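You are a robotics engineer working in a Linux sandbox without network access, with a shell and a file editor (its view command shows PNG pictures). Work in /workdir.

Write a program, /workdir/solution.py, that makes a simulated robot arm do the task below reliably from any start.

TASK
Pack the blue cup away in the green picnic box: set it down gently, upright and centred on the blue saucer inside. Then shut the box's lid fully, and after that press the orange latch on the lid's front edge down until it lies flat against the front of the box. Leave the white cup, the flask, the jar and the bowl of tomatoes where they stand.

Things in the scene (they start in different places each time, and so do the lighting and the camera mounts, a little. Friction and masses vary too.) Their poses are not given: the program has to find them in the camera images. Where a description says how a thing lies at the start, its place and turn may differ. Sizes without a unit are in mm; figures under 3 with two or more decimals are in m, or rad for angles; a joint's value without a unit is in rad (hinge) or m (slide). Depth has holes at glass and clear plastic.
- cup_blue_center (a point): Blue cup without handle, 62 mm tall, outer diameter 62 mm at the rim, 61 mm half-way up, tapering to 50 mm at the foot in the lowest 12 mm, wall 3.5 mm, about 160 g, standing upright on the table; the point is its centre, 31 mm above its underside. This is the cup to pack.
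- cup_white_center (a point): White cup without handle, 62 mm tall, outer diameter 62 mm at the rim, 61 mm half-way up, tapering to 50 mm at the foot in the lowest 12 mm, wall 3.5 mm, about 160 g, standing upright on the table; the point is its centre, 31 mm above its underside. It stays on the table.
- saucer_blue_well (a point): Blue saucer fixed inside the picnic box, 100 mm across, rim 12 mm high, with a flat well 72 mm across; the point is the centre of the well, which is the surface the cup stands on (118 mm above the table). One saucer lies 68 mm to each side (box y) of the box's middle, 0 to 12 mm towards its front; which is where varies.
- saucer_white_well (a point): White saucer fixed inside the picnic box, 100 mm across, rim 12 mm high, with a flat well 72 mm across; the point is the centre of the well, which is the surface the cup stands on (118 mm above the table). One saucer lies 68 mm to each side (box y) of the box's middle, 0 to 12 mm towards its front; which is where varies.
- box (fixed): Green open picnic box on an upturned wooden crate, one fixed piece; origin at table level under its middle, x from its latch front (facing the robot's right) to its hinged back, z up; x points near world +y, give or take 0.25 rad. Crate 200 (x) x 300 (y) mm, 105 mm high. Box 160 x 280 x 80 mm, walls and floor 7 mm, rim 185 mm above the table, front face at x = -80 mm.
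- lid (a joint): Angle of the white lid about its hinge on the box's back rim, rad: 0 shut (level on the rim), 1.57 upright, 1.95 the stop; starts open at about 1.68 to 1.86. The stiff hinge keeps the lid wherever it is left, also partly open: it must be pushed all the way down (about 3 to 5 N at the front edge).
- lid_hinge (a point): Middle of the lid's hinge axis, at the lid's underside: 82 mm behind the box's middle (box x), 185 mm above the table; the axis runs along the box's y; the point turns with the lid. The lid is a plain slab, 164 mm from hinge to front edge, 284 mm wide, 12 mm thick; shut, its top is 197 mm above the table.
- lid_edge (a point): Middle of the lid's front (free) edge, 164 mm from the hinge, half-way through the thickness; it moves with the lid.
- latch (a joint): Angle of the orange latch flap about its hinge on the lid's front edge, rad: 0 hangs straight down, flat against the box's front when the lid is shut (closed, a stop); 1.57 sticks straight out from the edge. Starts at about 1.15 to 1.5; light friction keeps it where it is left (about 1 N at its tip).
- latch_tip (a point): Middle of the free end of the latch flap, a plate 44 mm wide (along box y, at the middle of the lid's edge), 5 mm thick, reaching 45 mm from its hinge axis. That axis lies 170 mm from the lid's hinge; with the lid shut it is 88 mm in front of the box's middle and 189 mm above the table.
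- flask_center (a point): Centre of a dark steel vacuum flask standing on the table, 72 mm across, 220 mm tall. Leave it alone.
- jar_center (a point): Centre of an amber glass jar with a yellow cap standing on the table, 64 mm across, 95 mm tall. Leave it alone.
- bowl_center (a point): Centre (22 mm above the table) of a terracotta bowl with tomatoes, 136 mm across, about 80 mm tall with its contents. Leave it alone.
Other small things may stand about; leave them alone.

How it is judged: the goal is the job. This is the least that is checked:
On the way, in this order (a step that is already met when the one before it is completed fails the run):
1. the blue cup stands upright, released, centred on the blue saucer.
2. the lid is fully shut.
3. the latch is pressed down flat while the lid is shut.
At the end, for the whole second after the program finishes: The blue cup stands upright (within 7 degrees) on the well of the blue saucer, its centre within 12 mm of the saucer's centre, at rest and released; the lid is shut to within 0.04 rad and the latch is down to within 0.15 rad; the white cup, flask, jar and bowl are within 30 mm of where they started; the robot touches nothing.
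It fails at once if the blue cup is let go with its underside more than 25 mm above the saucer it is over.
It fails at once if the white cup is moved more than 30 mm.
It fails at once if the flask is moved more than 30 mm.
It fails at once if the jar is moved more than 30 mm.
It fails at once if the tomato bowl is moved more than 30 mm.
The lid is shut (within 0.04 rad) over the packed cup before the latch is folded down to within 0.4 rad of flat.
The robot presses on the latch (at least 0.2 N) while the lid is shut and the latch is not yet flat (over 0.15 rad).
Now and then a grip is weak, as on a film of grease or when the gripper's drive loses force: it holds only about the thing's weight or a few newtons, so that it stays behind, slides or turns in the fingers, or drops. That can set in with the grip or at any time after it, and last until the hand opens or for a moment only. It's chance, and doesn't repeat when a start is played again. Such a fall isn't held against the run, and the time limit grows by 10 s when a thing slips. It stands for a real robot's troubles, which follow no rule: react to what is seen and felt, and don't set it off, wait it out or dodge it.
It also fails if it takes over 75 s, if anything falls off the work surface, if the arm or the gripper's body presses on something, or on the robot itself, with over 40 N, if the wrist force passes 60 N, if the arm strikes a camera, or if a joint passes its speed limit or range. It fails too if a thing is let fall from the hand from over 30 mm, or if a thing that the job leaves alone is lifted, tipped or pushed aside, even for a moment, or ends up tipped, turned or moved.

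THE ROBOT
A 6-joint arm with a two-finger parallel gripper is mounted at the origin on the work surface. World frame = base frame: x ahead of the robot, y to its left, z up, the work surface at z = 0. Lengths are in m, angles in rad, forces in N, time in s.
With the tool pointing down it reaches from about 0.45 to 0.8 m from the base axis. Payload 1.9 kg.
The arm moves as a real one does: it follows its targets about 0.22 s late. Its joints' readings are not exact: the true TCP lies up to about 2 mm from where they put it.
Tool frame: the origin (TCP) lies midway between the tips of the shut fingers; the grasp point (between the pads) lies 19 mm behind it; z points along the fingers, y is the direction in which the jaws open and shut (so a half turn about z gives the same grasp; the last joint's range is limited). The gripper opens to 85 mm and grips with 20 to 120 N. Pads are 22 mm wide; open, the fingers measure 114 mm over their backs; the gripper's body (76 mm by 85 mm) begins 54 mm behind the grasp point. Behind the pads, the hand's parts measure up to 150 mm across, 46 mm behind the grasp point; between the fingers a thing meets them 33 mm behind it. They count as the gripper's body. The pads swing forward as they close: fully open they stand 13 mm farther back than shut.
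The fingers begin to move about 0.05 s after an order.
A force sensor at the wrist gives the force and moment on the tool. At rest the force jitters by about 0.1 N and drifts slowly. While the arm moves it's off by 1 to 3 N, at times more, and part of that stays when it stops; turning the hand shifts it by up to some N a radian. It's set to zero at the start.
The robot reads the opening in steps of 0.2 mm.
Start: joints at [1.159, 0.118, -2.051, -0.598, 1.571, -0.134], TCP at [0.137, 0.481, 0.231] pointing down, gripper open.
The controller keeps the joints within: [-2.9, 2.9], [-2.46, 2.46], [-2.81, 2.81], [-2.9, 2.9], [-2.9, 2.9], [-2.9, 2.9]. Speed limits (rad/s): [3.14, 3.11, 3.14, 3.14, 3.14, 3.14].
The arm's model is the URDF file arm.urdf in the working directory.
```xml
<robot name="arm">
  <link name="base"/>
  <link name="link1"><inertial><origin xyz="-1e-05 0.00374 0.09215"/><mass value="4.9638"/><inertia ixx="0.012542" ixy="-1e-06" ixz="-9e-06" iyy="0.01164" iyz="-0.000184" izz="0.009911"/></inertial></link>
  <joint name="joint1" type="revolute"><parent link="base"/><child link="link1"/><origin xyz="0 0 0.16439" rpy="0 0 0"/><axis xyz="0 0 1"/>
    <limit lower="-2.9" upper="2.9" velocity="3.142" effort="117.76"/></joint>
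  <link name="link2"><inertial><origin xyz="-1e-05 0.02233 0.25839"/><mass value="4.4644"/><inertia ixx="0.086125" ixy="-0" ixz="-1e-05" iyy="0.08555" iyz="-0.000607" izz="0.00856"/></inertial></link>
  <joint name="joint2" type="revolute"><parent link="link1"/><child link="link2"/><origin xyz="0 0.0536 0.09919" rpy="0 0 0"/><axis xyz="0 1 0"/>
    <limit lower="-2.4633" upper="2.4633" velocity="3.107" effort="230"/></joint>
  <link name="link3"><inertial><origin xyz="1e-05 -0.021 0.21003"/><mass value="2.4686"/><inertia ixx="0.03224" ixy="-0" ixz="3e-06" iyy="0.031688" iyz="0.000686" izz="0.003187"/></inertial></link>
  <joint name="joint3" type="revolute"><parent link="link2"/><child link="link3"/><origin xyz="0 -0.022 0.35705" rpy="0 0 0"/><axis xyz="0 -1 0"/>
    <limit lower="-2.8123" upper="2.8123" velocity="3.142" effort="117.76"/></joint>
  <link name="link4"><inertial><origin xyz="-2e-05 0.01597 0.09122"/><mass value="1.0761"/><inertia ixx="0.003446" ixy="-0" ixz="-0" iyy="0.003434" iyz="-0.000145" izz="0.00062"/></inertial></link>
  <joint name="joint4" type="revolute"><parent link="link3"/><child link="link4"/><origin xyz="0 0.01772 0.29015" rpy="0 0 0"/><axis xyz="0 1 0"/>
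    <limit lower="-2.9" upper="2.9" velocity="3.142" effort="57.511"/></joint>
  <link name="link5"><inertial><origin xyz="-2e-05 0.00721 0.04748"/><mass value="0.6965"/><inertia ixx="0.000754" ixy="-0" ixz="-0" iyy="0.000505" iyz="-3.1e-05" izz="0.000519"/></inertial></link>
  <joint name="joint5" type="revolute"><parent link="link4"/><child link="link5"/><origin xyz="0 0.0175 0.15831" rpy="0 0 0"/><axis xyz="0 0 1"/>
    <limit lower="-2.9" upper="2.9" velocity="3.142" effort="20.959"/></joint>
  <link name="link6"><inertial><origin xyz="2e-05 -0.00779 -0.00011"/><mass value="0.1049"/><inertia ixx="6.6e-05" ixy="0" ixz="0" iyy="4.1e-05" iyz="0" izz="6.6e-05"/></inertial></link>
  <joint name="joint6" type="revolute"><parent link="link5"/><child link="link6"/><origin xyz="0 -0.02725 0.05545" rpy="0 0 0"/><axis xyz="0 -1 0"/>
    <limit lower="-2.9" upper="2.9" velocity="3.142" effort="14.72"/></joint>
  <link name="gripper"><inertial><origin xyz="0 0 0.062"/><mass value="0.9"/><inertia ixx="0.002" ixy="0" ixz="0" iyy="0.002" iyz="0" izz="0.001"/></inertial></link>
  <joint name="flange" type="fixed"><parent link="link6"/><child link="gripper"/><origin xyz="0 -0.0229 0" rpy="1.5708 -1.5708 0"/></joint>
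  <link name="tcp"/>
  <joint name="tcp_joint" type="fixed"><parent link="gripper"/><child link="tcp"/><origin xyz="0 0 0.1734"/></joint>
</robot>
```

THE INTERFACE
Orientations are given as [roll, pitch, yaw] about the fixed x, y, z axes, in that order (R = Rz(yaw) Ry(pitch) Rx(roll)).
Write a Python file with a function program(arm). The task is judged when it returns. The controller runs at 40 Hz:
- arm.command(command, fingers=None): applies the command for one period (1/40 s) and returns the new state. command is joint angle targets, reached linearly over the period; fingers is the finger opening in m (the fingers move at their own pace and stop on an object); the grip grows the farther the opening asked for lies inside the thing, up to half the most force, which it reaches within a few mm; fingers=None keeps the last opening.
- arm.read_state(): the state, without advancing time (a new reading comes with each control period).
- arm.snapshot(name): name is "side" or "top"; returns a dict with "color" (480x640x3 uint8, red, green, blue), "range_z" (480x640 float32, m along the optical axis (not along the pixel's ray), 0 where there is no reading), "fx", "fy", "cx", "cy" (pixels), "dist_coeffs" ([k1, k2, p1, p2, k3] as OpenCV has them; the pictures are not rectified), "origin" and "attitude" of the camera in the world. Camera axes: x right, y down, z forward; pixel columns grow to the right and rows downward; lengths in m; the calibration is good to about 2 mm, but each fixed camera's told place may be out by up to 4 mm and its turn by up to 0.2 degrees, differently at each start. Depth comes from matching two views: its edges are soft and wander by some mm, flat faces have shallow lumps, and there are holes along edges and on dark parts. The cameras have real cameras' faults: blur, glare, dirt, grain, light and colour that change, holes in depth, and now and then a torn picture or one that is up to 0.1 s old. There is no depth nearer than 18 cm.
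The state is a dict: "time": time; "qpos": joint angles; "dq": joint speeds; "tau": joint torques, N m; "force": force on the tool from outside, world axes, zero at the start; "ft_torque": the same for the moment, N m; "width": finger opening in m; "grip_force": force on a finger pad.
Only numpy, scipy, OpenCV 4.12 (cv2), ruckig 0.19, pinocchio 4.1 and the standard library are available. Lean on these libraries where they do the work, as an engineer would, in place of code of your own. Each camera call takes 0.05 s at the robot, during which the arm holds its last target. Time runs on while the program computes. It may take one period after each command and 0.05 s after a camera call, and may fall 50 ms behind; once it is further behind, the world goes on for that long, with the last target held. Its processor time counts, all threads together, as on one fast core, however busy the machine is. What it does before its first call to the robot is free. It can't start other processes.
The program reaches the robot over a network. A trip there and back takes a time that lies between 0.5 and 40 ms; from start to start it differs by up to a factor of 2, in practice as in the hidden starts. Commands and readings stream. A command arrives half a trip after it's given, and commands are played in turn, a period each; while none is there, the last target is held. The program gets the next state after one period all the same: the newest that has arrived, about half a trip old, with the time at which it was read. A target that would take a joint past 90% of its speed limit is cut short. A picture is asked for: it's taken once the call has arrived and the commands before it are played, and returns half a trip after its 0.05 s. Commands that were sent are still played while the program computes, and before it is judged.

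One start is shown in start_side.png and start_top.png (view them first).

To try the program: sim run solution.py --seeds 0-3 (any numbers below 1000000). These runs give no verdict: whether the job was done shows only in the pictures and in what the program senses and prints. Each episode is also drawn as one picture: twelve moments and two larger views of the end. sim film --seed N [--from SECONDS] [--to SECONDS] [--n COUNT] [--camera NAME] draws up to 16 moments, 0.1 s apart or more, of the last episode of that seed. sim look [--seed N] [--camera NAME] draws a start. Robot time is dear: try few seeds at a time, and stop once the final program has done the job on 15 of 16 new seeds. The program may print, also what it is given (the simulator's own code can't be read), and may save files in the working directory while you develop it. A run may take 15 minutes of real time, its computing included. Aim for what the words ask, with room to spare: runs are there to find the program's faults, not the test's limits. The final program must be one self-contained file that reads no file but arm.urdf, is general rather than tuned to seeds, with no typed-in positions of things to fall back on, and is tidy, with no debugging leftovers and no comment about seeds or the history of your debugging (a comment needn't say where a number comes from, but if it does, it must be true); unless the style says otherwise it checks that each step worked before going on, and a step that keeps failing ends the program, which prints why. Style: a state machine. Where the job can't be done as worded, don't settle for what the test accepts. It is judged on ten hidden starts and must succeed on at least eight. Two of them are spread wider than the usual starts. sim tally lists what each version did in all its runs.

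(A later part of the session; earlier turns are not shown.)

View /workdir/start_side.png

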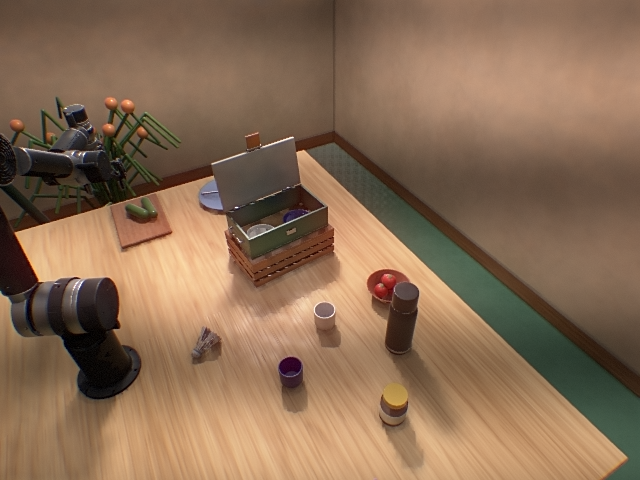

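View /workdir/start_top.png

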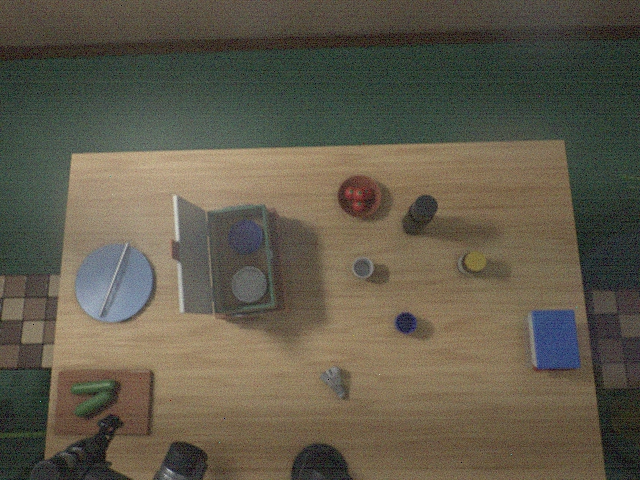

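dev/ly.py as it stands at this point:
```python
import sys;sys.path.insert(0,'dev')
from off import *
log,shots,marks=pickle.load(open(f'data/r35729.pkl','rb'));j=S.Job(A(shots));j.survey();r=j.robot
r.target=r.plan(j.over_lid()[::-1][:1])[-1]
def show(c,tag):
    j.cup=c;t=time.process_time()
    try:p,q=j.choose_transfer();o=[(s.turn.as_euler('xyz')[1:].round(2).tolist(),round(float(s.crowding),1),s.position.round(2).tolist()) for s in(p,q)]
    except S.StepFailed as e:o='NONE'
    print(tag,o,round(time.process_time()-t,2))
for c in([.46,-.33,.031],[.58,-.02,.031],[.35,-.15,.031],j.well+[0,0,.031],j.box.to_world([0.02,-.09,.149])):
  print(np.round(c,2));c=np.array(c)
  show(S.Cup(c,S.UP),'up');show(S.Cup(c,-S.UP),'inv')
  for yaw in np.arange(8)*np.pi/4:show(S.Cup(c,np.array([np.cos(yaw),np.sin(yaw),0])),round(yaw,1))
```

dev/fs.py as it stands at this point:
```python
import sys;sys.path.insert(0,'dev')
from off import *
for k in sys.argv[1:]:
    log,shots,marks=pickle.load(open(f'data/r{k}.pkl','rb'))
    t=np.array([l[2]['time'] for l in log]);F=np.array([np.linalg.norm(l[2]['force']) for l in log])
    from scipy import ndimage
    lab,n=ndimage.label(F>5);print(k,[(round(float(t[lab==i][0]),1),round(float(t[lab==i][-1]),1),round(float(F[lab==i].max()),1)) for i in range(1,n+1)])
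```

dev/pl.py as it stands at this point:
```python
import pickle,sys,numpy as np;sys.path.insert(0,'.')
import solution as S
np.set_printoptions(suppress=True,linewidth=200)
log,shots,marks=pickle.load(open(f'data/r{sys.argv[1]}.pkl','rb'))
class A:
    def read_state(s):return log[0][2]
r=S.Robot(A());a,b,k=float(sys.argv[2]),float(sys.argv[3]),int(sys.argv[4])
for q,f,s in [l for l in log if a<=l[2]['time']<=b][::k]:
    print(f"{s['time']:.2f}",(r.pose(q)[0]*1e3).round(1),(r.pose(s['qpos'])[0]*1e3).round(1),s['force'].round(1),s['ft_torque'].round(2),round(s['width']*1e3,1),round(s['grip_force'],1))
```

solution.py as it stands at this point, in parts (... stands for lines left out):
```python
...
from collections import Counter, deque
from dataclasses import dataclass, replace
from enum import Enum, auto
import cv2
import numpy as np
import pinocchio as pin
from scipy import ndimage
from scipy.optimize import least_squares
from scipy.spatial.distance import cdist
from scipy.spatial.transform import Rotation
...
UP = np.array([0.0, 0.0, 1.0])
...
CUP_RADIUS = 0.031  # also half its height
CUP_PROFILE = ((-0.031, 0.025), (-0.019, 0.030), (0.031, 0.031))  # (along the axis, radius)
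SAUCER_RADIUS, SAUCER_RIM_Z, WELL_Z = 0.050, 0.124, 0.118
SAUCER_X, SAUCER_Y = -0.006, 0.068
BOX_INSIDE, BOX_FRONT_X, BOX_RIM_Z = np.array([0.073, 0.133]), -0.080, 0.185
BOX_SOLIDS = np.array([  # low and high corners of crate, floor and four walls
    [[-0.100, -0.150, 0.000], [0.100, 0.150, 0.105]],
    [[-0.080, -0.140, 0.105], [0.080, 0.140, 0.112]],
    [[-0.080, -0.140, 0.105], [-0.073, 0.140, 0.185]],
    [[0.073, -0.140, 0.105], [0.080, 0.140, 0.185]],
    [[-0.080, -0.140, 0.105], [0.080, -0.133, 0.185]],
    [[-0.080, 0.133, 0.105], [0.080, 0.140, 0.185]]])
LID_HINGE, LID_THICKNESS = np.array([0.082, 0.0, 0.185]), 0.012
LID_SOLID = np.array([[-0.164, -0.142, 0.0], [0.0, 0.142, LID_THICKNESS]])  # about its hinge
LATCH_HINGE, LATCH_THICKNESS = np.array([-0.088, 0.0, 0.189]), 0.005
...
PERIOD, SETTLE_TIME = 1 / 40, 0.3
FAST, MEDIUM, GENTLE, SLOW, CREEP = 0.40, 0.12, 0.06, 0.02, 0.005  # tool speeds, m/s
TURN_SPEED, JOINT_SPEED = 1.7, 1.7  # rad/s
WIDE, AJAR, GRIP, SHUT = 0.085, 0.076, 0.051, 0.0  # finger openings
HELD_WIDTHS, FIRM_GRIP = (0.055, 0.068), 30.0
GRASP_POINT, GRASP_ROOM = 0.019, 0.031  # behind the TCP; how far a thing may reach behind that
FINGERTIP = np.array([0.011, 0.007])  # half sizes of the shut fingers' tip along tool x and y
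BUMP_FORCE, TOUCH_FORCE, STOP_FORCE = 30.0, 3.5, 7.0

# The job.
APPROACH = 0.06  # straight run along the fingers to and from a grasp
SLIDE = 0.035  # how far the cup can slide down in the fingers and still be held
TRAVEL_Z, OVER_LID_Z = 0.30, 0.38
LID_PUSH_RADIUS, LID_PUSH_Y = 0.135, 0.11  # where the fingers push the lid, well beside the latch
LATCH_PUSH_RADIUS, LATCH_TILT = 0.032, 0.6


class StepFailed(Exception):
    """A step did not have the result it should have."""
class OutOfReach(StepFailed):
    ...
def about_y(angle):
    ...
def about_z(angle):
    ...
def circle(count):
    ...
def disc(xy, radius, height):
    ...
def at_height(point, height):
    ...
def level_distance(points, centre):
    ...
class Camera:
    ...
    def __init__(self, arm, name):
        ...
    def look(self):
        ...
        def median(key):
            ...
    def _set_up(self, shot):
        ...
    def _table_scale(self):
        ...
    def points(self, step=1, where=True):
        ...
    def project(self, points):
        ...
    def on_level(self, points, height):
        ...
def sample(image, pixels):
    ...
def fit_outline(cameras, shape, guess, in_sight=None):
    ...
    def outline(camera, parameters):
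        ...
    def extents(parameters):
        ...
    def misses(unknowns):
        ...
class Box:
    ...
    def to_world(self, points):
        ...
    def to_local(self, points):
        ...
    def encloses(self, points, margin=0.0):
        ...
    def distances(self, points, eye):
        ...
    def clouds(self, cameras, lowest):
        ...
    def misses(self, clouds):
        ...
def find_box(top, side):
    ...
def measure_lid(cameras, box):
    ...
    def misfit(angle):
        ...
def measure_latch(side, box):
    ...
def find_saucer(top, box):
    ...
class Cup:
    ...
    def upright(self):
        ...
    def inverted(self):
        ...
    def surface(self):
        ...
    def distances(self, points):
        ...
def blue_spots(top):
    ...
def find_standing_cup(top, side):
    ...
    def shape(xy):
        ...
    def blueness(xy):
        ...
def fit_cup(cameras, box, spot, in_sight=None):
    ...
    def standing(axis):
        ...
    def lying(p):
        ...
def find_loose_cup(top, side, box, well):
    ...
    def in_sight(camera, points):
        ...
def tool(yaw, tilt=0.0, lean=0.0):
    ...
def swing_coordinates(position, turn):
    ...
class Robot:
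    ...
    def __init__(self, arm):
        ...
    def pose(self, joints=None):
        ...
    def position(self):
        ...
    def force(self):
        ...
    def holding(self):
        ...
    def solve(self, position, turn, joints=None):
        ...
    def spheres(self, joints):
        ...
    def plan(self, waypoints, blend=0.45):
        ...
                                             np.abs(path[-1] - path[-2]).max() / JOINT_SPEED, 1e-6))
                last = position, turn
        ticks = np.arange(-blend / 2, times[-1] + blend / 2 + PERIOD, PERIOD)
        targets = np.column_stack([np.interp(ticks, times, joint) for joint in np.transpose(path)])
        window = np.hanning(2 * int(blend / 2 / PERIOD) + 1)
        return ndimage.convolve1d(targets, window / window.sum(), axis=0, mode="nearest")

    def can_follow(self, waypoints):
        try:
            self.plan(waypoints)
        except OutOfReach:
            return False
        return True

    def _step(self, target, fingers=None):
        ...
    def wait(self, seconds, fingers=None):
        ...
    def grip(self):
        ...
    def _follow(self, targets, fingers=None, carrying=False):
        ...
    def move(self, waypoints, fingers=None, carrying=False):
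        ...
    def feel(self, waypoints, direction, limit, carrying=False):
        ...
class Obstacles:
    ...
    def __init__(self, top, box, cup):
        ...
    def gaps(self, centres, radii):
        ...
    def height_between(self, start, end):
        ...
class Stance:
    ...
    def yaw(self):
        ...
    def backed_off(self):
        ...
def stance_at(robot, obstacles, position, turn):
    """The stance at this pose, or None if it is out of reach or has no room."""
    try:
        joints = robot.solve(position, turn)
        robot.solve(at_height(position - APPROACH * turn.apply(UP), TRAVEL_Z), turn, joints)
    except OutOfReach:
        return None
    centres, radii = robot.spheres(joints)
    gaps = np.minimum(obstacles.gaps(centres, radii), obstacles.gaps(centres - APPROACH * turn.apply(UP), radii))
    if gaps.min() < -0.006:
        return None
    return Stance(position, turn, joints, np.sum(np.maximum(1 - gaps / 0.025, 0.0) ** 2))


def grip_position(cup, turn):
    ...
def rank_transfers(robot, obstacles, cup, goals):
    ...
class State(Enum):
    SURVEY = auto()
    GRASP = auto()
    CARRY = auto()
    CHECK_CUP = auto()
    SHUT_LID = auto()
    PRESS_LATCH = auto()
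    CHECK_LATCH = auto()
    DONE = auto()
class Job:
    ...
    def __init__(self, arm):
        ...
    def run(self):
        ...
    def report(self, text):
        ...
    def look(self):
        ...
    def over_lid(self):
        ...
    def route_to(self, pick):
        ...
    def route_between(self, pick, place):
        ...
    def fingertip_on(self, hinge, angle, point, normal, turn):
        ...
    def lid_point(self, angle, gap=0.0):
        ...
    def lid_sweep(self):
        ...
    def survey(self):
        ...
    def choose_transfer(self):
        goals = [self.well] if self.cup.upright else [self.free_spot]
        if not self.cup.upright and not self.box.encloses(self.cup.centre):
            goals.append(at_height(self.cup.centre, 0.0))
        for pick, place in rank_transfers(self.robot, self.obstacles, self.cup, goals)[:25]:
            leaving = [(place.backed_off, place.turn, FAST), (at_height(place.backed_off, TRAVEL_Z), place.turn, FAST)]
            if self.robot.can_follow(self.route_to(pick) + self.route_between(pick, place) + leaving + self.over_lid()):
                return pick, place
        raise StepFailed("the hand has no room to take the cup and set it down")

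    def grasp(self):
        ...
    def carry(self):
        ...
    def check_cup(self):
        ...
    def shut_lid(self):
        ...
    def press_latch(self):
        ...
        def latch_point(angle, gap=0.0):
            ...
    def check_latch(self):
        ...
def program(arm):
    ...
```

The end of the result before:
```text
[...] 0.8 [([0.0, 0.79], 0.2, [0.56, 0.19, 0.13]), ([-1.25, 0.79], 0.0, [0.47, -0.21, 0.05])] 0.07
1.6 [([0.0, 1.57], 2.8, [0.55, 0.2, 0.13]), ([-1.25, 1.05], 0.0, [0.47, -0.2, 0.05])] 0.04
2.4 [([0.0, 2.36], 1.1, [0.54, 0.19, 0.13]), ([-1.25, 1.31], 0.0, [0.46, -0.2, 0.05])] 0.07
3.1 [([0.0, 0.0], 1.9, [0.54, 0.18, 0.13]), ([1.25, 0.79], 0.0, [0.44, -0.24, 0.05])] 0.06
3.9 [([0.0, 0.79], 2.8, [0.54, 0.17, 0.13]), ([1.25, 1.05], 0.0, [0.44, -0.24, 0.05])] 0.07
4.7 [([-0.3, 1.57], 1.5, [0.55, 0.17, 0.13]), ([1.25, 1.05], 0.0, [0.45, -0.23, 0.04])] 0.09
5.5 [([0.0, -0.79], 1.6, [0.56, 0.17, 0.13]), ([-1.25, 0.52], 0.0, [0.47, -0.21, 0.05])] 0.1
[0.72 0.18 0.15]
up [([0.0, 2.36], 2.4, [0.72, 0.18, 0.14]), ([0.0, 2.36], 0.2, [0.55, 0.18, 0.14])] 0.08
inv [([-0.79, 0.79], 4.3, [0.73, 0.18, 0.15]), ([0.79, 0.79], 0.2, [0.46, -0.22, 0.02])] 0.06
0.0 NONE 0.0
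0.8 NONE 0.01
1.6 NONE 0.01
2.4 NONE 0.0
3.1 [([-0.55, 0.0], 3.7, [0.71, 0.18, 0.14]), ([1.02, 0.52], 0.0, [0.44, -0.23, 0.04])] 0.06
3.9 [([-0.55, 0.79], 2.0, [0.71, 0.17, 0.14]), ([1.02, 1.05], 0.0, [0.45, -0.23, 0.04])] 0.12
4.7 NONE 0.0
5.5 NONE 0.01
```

```bash
cd /workdir; python3 - <<'E'
exec(open('dev/ed.py').read())
between("    def can_follow","    def _step",'''    def can_follow(self, waypoints, obstacles=None):
        """Whether the whole way is within reach, and clear of the obstacles if any are given."""
        try:
            targets = self.plan(waypoints)
        except OutOfReach:
            return False
        return obstacles is None or all(obstacles.gaps(*self.spheres(joints)).min() > LEAST_GAP for joints in targets[::4])

''')
rep("if gaps.min() < -0.006:","if gaps.min() < LEAST_GAP:")
rep("TRAVEL_Z, OVER_LID_Z =","LEAST_GAP = -0.006  # below zero, as the spheres and columns that model arm and things are generous\nTRAVEL_Z, OVER_LID_Z =")
rep('''            if self.robot.can_follow(self.route_to(pick) + self.route_between(pick, place) + leaving + self.over_lid()):
''','''            route = self.route_to(pick) + self.route_between(pick, place) + leaving + self.over_lid()
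            # Turning the cup over swings the wrist low, so then the way between the stances is checked too.
            if self.robot.can_follow(route, None if self.cup.upright else self.obstacles):
''')
save()
E
OMP_NUM_THREADS=1 python3 dev/ly.py | awk '{print $1,$2,$3,$NF}' | tr '\n' ';'
i=8; for d in 1.0 1.6 ; do sed "s/__D__/$d/;s/f=.04;/f=.051;/" dev/drop_t.py > dev/drop_$d.py; echo "== $d"; sim run dev/drop_$d.py --seeds $i; i=$((i+1)); done;  sed "s/__D__/2.5/;s/f=.04;/f=.051;/" dev/drop_t.py > dev/drop_2.5.py; sim run dev/drop_2.5.py --seeds 11
```

```text
0.0 s cup 0.182];[ 0.46 -0.33 0.03];up [([0.0, 0.52], 0.09;inv [([-0.79, 0.0], 0.1;0.0 [([0.55, 0.0], 0.18;0.8 [([0.79, 0.79], 0.24;1.6 [([0.55, 1.57], 0.18;2.4 [([-0.55, -0.79], 0.11;3.1 [([-0.79, 0.0], 0.24;3.9 [([-0.79, 0.79], 0.23;4.7 [([0.55, -1.57], 0.23;5.5 [([0.55, -0.79], 0.1;[ 0.58 -0.02 0.03];up [([0.0, 0.52], 0.08;inv [([-0.79, 1.05], 0.1;0.0 [([0.3, 0.0], 0.07;0.8 [([0.3, 0.79], 0.13;1.6 [([0.0, 1.57], 0.13;2.4 [([0.3, 2.36], 0.18;3.1 [([-0.3, 0.0], 0.08;3.9 [([-0.55, 0.79], 0.18;4.7 [([-0.79, 1.57], 0.23;5.5 [([0.55, -0.79], 0.18;[ 0.35 -0.15 0.03];up [([0.0, 0.52], 0.09;inv [([0.79, 0.26], 0.09;0.0 [([0.79, 0.0], 0.19;0.8 [([0.79, 0.79], 0.21;1.6 NONE 0.29 0.29;2.4 [([0.0, -0.79], 0.05;3.1 [([0.0, 0.0], 0.07;3.9 [([-0.79, 0.79], 0.21;4.7 [([0.79, -1.57], 0.23;5.5 [([0.79, -0.79], 0.11;[0.55 0.18 0.15] 0.15];up [([0.0, 0.52], 0.08;inv [([-0.79, 1.83], 0.07;0.0 [([0.3, 0.0], 0.05;0.8 [([0.0, 0.79], 0.08;1.6 [([0.0, 1.57], 0.05;2.4 [([0.0, 2.36], 0.08;3.1 [([0.0, 0.0], 0.07;3.9 [([0.0, 0.79], 0.08;4.7 [([-0.3, 1.57], 0.1;5.5 [([0.0, -0.79], 0.11;[0.72 0.18 0.15] 0.15];up [([0.0, 2.36], 0.08;inv [([-0.79, 0.79], 0.07;0.0 NONE 0.0 0.0;0.8 NONE 0.01 0.01;1.6 NONE 0.01 0.01;2.4 NONE 0.0 0.0;3.1 [([-0.55, 0.0], 0.07;3.9 [([-0.55, 0.79], 0.13;4.7 NONE 0.0 0.0;5.5 NONE 0.01 0.01;== 1.0
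seed 8: ran (63.17 s, 1.9 s of it while the program computed)
  peaks (forces smoothed over 0.04 s; joint_speed as a share of its limit): {'wrist_N': 17.21, 'joint_speed': 0.54}
  printed:
      0.0 s  cup at [ 0.485 -0.242], saucer at [0.655 0.153]
      7.1 s  poor grip: 60 mm at 10 N
     10.3 s  CARRY failed: the cup slipped from the fingers
     13.2 s  cup is on its side, 518.1 mm from the saucer's centre
     26.7 s  cup let go +5.6 mm from the expected height
     30.1 s  cup is upright, 523.1 mm from the saucer's centre
     44.1 s  cup let go +0.4 mm from the expected height
     46.6 s  cup is upright, 2.1 mm from the saucer's centre
     53.9 s  lid stopped +0.3 mm from the expected height and is seen at 0.00 rad
     59.8 s  latch stopped -4.5 mm from the expected place
     61.6 s  lid is seen at 0.00 rad, the latch 11 mm proud of the front
     61.6 s  done: the cup is packed, the lid shut and the latch down
    log 37858 end 61.6
seed 8 drawn, picture: /workdir/pics/film_24_8.png
1 run
== 1.6
seed 9: ran (60.43 s, 1.79 s of it while the program computed)
  peaks (forces smoothed over 0.04 s; joint_speed as a share of its limit): {'wrist_N': 17.12, 'joint_speed': 0.54}
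  printed:
      0.0 s  cup at [ 0.533 -0.276], saucer at [0.653 0.221]
      9.7 s  CARRY failed: the cup slipped from the fingers
     12.7 s  cup is on its side, 291.8 mm from the saucer's centre
     26.2 s  cup let go -0.4 mm from the expected height
     29.2 s  cup is upright, 290.7 mm from the saucer's centre
     42.1 s  cup let go +0.3 mm from the expected height
     44.7 s  cup is upright, 0.5 mm from the saucer's centre
     51.9 s  lid stopped +0.3 mm from the expected height and is seen at 0.01 rad
     57.0 s  latch stopped +0.2 mm from the expected place
     58.9 s  lid is seen at 0.01 rad, the latch 11 mm proud of the front
     58.9 s  done: the cup is packed, the lid shut and the latch down
    log 35568 end 58.9
seed 9 drawn, picture: /workdir/pics/film_25_9.png
1 run
seed 11: ran (65.76 s, 1.76 s of it while the program computed)
  peaks (forces smoothed over 0.04 s; joint_speed as a share of its limit): {'wrist_N': 56.04, 'joint_speed': 0.54}
  printed:
      0.0 s  cup at [ 0.546 -0.082], saucer at [0.57  0.233]
     10.2 s  CARRY failed: the cup slipped from the fingers
     13.5 s  cup is on its side, 555.8 mm from the saucer's centre
     21.1 s  poor grip: 51 mm at 0 N
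     22.6 s  poor grip: 51 mm at 0 N
     24.0 s  poor grip: 51 mm at 0 N
     24.5 s  GRASP failed: the fingers get no firm grip on the cup
     28.3 s  cup is on its side, 560.7 mm from the saucer's centre
     36.9 s  poor grip: 51 mm at 0 N
     38.3 s  poor grip: 51 mm at 0 N
     39.7 s  poor grip: 51 mm at 0 N
     40.2 s  GRASP failed: the fingers get no firm grip on the cup
     44.9 s  cup is upright, 567.9 mm from the saucer's centre
     56.3 s  CARRY failed: the arm bumped into something
     58.3 s  CARRY failed: the arm bumped into something
     60.3 s  CARRY failed: the arm bumped into something
     62.3 s  CARRY failed: the arm bumped into something
     64.4 s  CARRY failed: the arm bumped into something
     64.4 s  giving up after 6 tries of CARRY; the last finding: CARRY failed: the arm bumped into something
    log 35463 end 64.4
seed 11 drawn, picture: /workdir/pics/film_26_11.png
1 run
```

View /workdir/pics/film_26_11.png

```bash
cd /workdir; python3 dev/fs.py 37858 35568 35463; sim film --seed 8 --from 17 --to 29 --n 16;python3 dev/pl.py 37858 18 21 4;python3 dev/pl.py 37858 24 27.5 4
```

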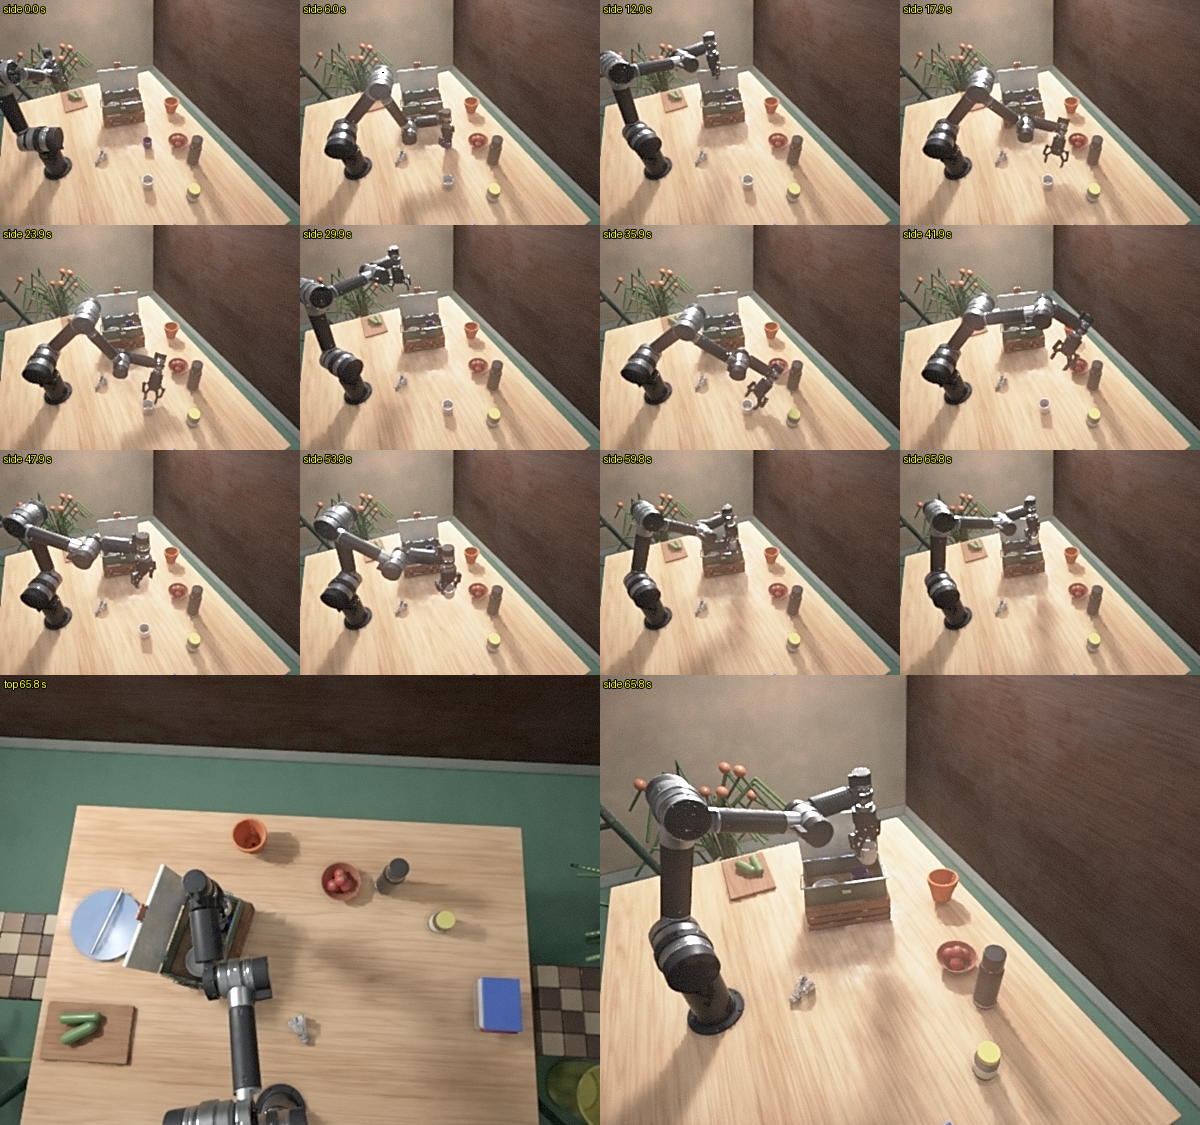

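```text
37858 [(6.7, 6.7, 11.0), (8.2, 8.2, 7.6), (8.8, 8.8, 7.6), (20.5, 21.2, 11.5), (26.0, 26.3, 7.1), (37.1, 37.1, 5.8), (43.4, 43.7, 7.3), (52.5, 53.1, 17.2), (59.2, 60.2, 15.6)]
35568 [(6.9, 7.6, 10.1), (25.5, 25.8, 7.5), (35.8, 35.8, 5.8), (41.5, 41.8, 6.2), (50.5, 51.2, 17.4), (56.5, 57.4, 14.9)]
35463 [(6.6, 6.7, 9.4), (52.0, 52.1, 7.8), (55.4, 55.9, 54.9), (57.5, 58.0, 56.5), (59.5, 60.0, 56.1), (61.5, 62.0, 57.4), (63.5, 64.0, 56.3)]
picture: /workdir/pics/part_0_8.png
18.01 [ 438.4 -356.    51. ] [ 435.2 -361.9   55.4] [-0.2  0.3 -0.3] [-0.44  0.17 -0.01] 85.0 0.0
18.11 [ 439.2 -354.    48.9] [ 436.5 -359.4   53.4] [0.1 0.  0.1] [-0.45  0.17 -0.  ] 85.0 0.0
18.21 [ 440.  -352.    46.7] [ 437.8 -356.8   51.3] [ 0.1 -0.1 -0.5] [-0.45  0.16  0.  ] 85.0 0.0
18.31 [ 440.7 -350.    44.6] [ 438.9 -354.5   49.1] [ 0.2 -0.2 -0.2] [-0.43  0.16 -0.01] 85.0 0.0
18.41 [ 441.5 -348.    42.5] [ 439.7 -352.4   47. ] [ 0.2  0.1 -0.3] [-0.45  0.17 -0.  ] 85.0 0.0
18.51 [ 442.2 -346.    40.4] [ 440.6 -350.3   44.9] [-0.2 -0.  -0.1] [-0.44  0.15 -0.  ] 85.0 0.0
18.61 [ 443.  -344.1   38.3] [ 441.4 -348.4   42.8] [ 0.2  0.2 -0.1] [-0.45  0.16  0.  ] 85.0 0.0
18.71 [ 443.7 -342.1   36.1] [ 442.1 -346.4   40.7] [-0.1 -0.  -0.4] [-0.46  0.16 -0.01] 85.0 0.0
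18.81 [ 444.4 -340.1   34. ] [ 442.9 -344.4   38.6] [ 0.3 -0.1 -0.2] [-0.46  0.17 -0.  ] 85.0 0.0
18.91 [ 445.1 -338.1   31.9] [ 443.6 -342.4   36.4] [ 0.   0.1 -0.7] [-0.44  0.18  0.01] 85.0 0.0
19.01 [ 445.8 -336.1   29.8] [ 444.3 -340.4   34.3] [-0.1  0.3  0. ] [-0.45  0.16 -0.  ] 85.0 0.0
19.11 [ 446.5 -334.1   27.6] [ 445.  -338.4   32.2] [-0.4  0.1 -0.1] [-0.45  0.16 -0.  ] 85.0 0.0
19.21 [ 447.2 -332.1   25.5] [ 445.7 -336.4   30.1] [-0.3  0.3 -0.3] [-0.45  0.16 -0.  ] 85.0 0.0
19.31 [ 447.9 -330.1   23.4] [ 446.4 -334.4   28. ] [ 0.3  0.3 -0.3] [-0.45  0.17  0.  ] 85.0 0.0
19.41 [ 448.6 -328.1   21.2] [ 447.1 -332.5   25.8] [0.1 0.4 0.2] [-0.46  0.18 -0.01] 85.0 0.0
19.51 [ 449.1 -326.3   19.4] [ 447.8 -330.4   23.7] [ 0.3  0.1 -0.3] [-0.44  0.17  0.  ] 85.0 0.0
19.61 [ 449.2 -326.    19.1] [ 448.4 -328.4   21.6] [-0.2  0.7 -0.5] [-0.45  0.16 -0.01] 85.0 0.0
19.71 [ 449.2 -326.    19.1] [ 448.8 -326.9   20.1] [-0.1  0.6 -0. ] [-0.44  0.18 -0.01] 85.0 0.0
19.81 [ 449.2 -326.    19.1] [ 449.  -326.3   19.5] [-0.1  0.2 -0.2] [-0.44  0.16  0.  ] 85.0 0.0
19.91 [ 449.2 -326.    19.1] [ 449.2 -326.3   19.4] [-0.3  0.1 -0.3] [-0.44  0.17 -0.01] 85.0 0.0
20.01 [ 449.2 -326.    19.1] [ 449.2 -326.2   19.3] [-0.3  0.1 -0.3] [-0.43  0.17 -0.01] 85.0 0.0
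20.11 [ 449.2 -326.    19.1] [ 449.2 -326.2   19.3] [-0.2  0.2 -0.3] [-0.45  0.17 -0.  ] 80.4 0.0
20.21 [ 449.2 -326.    19.1] [ 449.2 -326.1   19.2] [ 0.   0.4 -0.6] [-0.44  0.17 -0.  ] 75.0 0.0
20.31 [ 449.2 -326.    19.1] [ 449.2 -326.1   19.2] [ 0.   0.1 -0.4] [-0.45  0.16 -0.  ] 69.9 0.0
20.41 [ 449.2 -326.    19.1] [ 449.2 -326.1   19.2] [-0.1  0.3 -0.4] [-0.45  0.17  0.01] 64.6 0.0
20.51 [ 449.2 -326.    19.1] [ 449.8 -326.3   19.6] [-2.4 -0.2  9.1] [0.65 0.1  0.26] 60.9 63.1
20.61 [ 449.2 -326.    19.1] [ 449.8 -326.3   19.6] [-2.1  0.2  8.7] [0.66 0.11 0.25] 60.9 63.1
20.71 [ 449.2 -326.    19.1] [ 449.8 -326.3   19.6] [-2.1  0.1  8.6] [0.66 0.1  0.25] 60.9 63.1
20.81 [ 449.2 -326.    19.1] [ 449.8 -326.3   19.6] [-2.   0.3  8.7] [0.67 0.1  0.25] 60.9 63.1
20.91 [ 449.2 -326.    19.1] [ 449.8 -326.3   19.6] [-2.   0.1  8.7] [0.65 0.09 0.27] 60.9 63.1
24.01 [ 447.2 -334.6   69.1] [ 447.1 -334.3   70.1] [ 0.   0.  -0.8] [ 0.62 -0.16  0.01] 60.7 65.1
24.11 [ 447.2 -334.6   69.1] [ 447.3 -334.4   69.9] [ 0.1  0.1 -0.7] [ 0.61 -0.16 -0.  ] 60.7 65.1
24.21 [ 447.2 -334.6   68.9] [ 447.3 -334.5   69.6] [ 0.1  0.3 -1.1] [ 0.62 -0.17  0.  ] 60.7 65.1
24.31 [ 447.2 -334.6   67.2] [ 447.3 -334.5   69.4] [ 0.3  0.4 -1. ] [ 0.61 -0.16  0.01] 60.7 65.1
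24.41 [ 447.3 -334.6   65.2] [ 447.3 -334.6   68.8] [-0.   0.3 -0.9] [ 0.6  -0.17 -0.01] 60.7 65.1
24.51 [ 447.3 -334.6   63.2] [ 447.3 -334.5   67.2] [ 0.1  0.4 -0.9] [ 0.62 -0.16 -0.01] 60.7 65.1
24.61 [ 447.2 -334.6   61.2] [ 447.3 -334.5   65.3] [ 0.5  0.6 -1. ] [ 0.61 -0.15 -0.01] 60.7 65.1
24.71 [ 447.2 -334.6   59.1] [ 447.2 -334.5   63.3] [ 0.3  0.2 -1.1] [ 0.61 -0.15 -0.01] 60.7 65.1
24.81 [ 447.2 -334.6   57.2] [ 447.2 -334.5   61.3] [-0.2  0.3 -0.9] [ 0.62 -0.15  0.  ] 60.7 65.1
24.91 [ 447.3 -334.6   55.2] [ 447.3 -334.6   59.4] [ 0.1  0.4 -0.7] [ 0.61 -0.15 -0.01] 60.7 65.1
25.01 [ 447.3 -334.6   53.2] [ 447.3 -334.6   57.4] [ 0.3  0.4 -0.7] [ 0.61 -0.15  0.01] 60.7 65.1
25.11 [ 447.2 -334.6   51.2] [ 447.3 -334.5   55.4] [ 0.5  0.3 -1.1] [ 0.61 -0.16 -0.  ] 60.7 65.1
25.21 [ 447.2 -334.6   49.1] [ 447.3 -334.6   53.5] [-0.1  0.4 -0.8] [ 0.62 -0.16 -0.01] 60.7 65.1
25.31 [ 447.2 -334.6   47.2] [ 447.3 -334.6   51.5] [ 0.4  0.6 -0.7] [ 0.62 -0.15  0.  ] 60.7 65.1
25.41 [ 447.3 -334.6   45.2] [ 447.3 -334.6   49.5] [ 0.1  0.2 -0.9] [ 0.62 -0.16  0.  ] 60.7 65.1
25.51 [ 447.3 -334.6   43.2] [ 447.3 -334.6   47.4] [-0.   0.9 -1.1] [ 0.6  -0.16 -0.01] 60.7 65.1
25.61 [ 447.2 -334.6   41.2] [ 447.3 -334.6   45.5] [ 0.   0.4 -1. ] [ 0.62 -0.17 -0.  ] 60.7 65.1
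25.71 [ 447.2 -334.6   39.3] [ 447.3 -334.6   43.5] [ 0.3  0.5 -0.8] [ 0.62 -0.17  0.01] 60.7 65.1
25.81 [ 447.2 -334.6   38.3] [ 447.2 -334.5   41.5] [ 0.1  0.3 -0.6] [ 0.62 -0.15 -0.01] 60.7 65.1
25.91 [ 447.2 -334.6   37.6] [ 447.2 -334.6   39.9] [-0.6  0.   2.4] [ 0.14  0.   -0.05] 60.7 65.3
26.01 [ 447.3 -334.8   39.8] [ 447.4 -335.    39.7] [-1.1  0.7  6. ] [-0.03  0.21 -0.16] 60.7 65.5
26.11 [ 447.3 -334.8   39.8] [ 447.6 -335.1   39.7] [-1.1  1.   5.9] [-0.02  0.17 -0.14] 60.7 65.5
26.21 [ 447.3 -334.8   39.8] [ 447.6 -335.2   39.7] [-1.1  0.9  6.1] [-0.    0.16 -0.14] 60.7 65.5
26.31 [ 447.3 -334.8   39.8] [ 447.6 -335.1   39.7] [-0.4  1.3  5.1] [ 0.12  0.05 -0.08] 60.7 65.5
26.41 [ 447.3 -334.8   39.8] [ 447.5 -335.1   39.6] [0.2 0.2 0.8] [ 0.45 -0.11  0.01] 72.4 0.0
26.51 [ 447.3 -334.8   39.8] [ 447.5 -335.1   39.6] [0.3 0.4 0.5] [ 0.46 -0.11 -0.01] 75.9 0.0
26.61 [ 447.3 -334.8   39.8] [ 447.5 -335.2   39.6] [0.1 0.4 0.4] [ 0.45 -0.12 -0.01] 75.9 0.0
26.71 [ 447.3 -334.8   39.8] [ 447.5 -335.1   39.6] [0.3 0.2 0.5] [ 0.46 -0.11 -0.02] 75.9 0.0
26.81 [ 447.4 -334.5   40.1] [ 447.5 -335.1   39.6] [0.  0.6 0.4] [ 0.46 -0.12 -0.01] 75.9 0.0
26.91 [ 448.2 -332.2   42.6] [ 447.6 -335.2   40. ] [-0.1  0.5  0.3] [ 0.45 -0.11 -0.01] 75.9 0.0
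27.01 [ 450.  -326.4   48.6] [ 447.8 -334.4   40.7] [-0.1  0.2  0.3] [ 0.46 -0.11 -0.01] 75.9 0.0
27.11 [ 452.3 -318.5   56.7] [ 448.4 -331.3   43. ] [ 0.5 -0.2  0.4] [ 0.47 -0.12  0.  ] 75.9 0.0
27.21 [ 454.5 -310.3   65.2] [ 450.3 -325.7   48.3] [ 0.6 -0.2 -0.2] [ 0.47 -0.12  0.  ] 75.9 0.0
27.31 [ 456.5 -302.5   74.9] [ 452.5 -318.8   56. ] [ 0.7  0.6 -0.2] [ 0.46 -0.12 -0.01] 75.9 0.0
27.41 [ 458.4 -296.9   92.7] [ 454.8 -311.2   64.5] [0.8 0.3 0.2] [ 0.48 -0.13  0.02] 75.9 0.0
```

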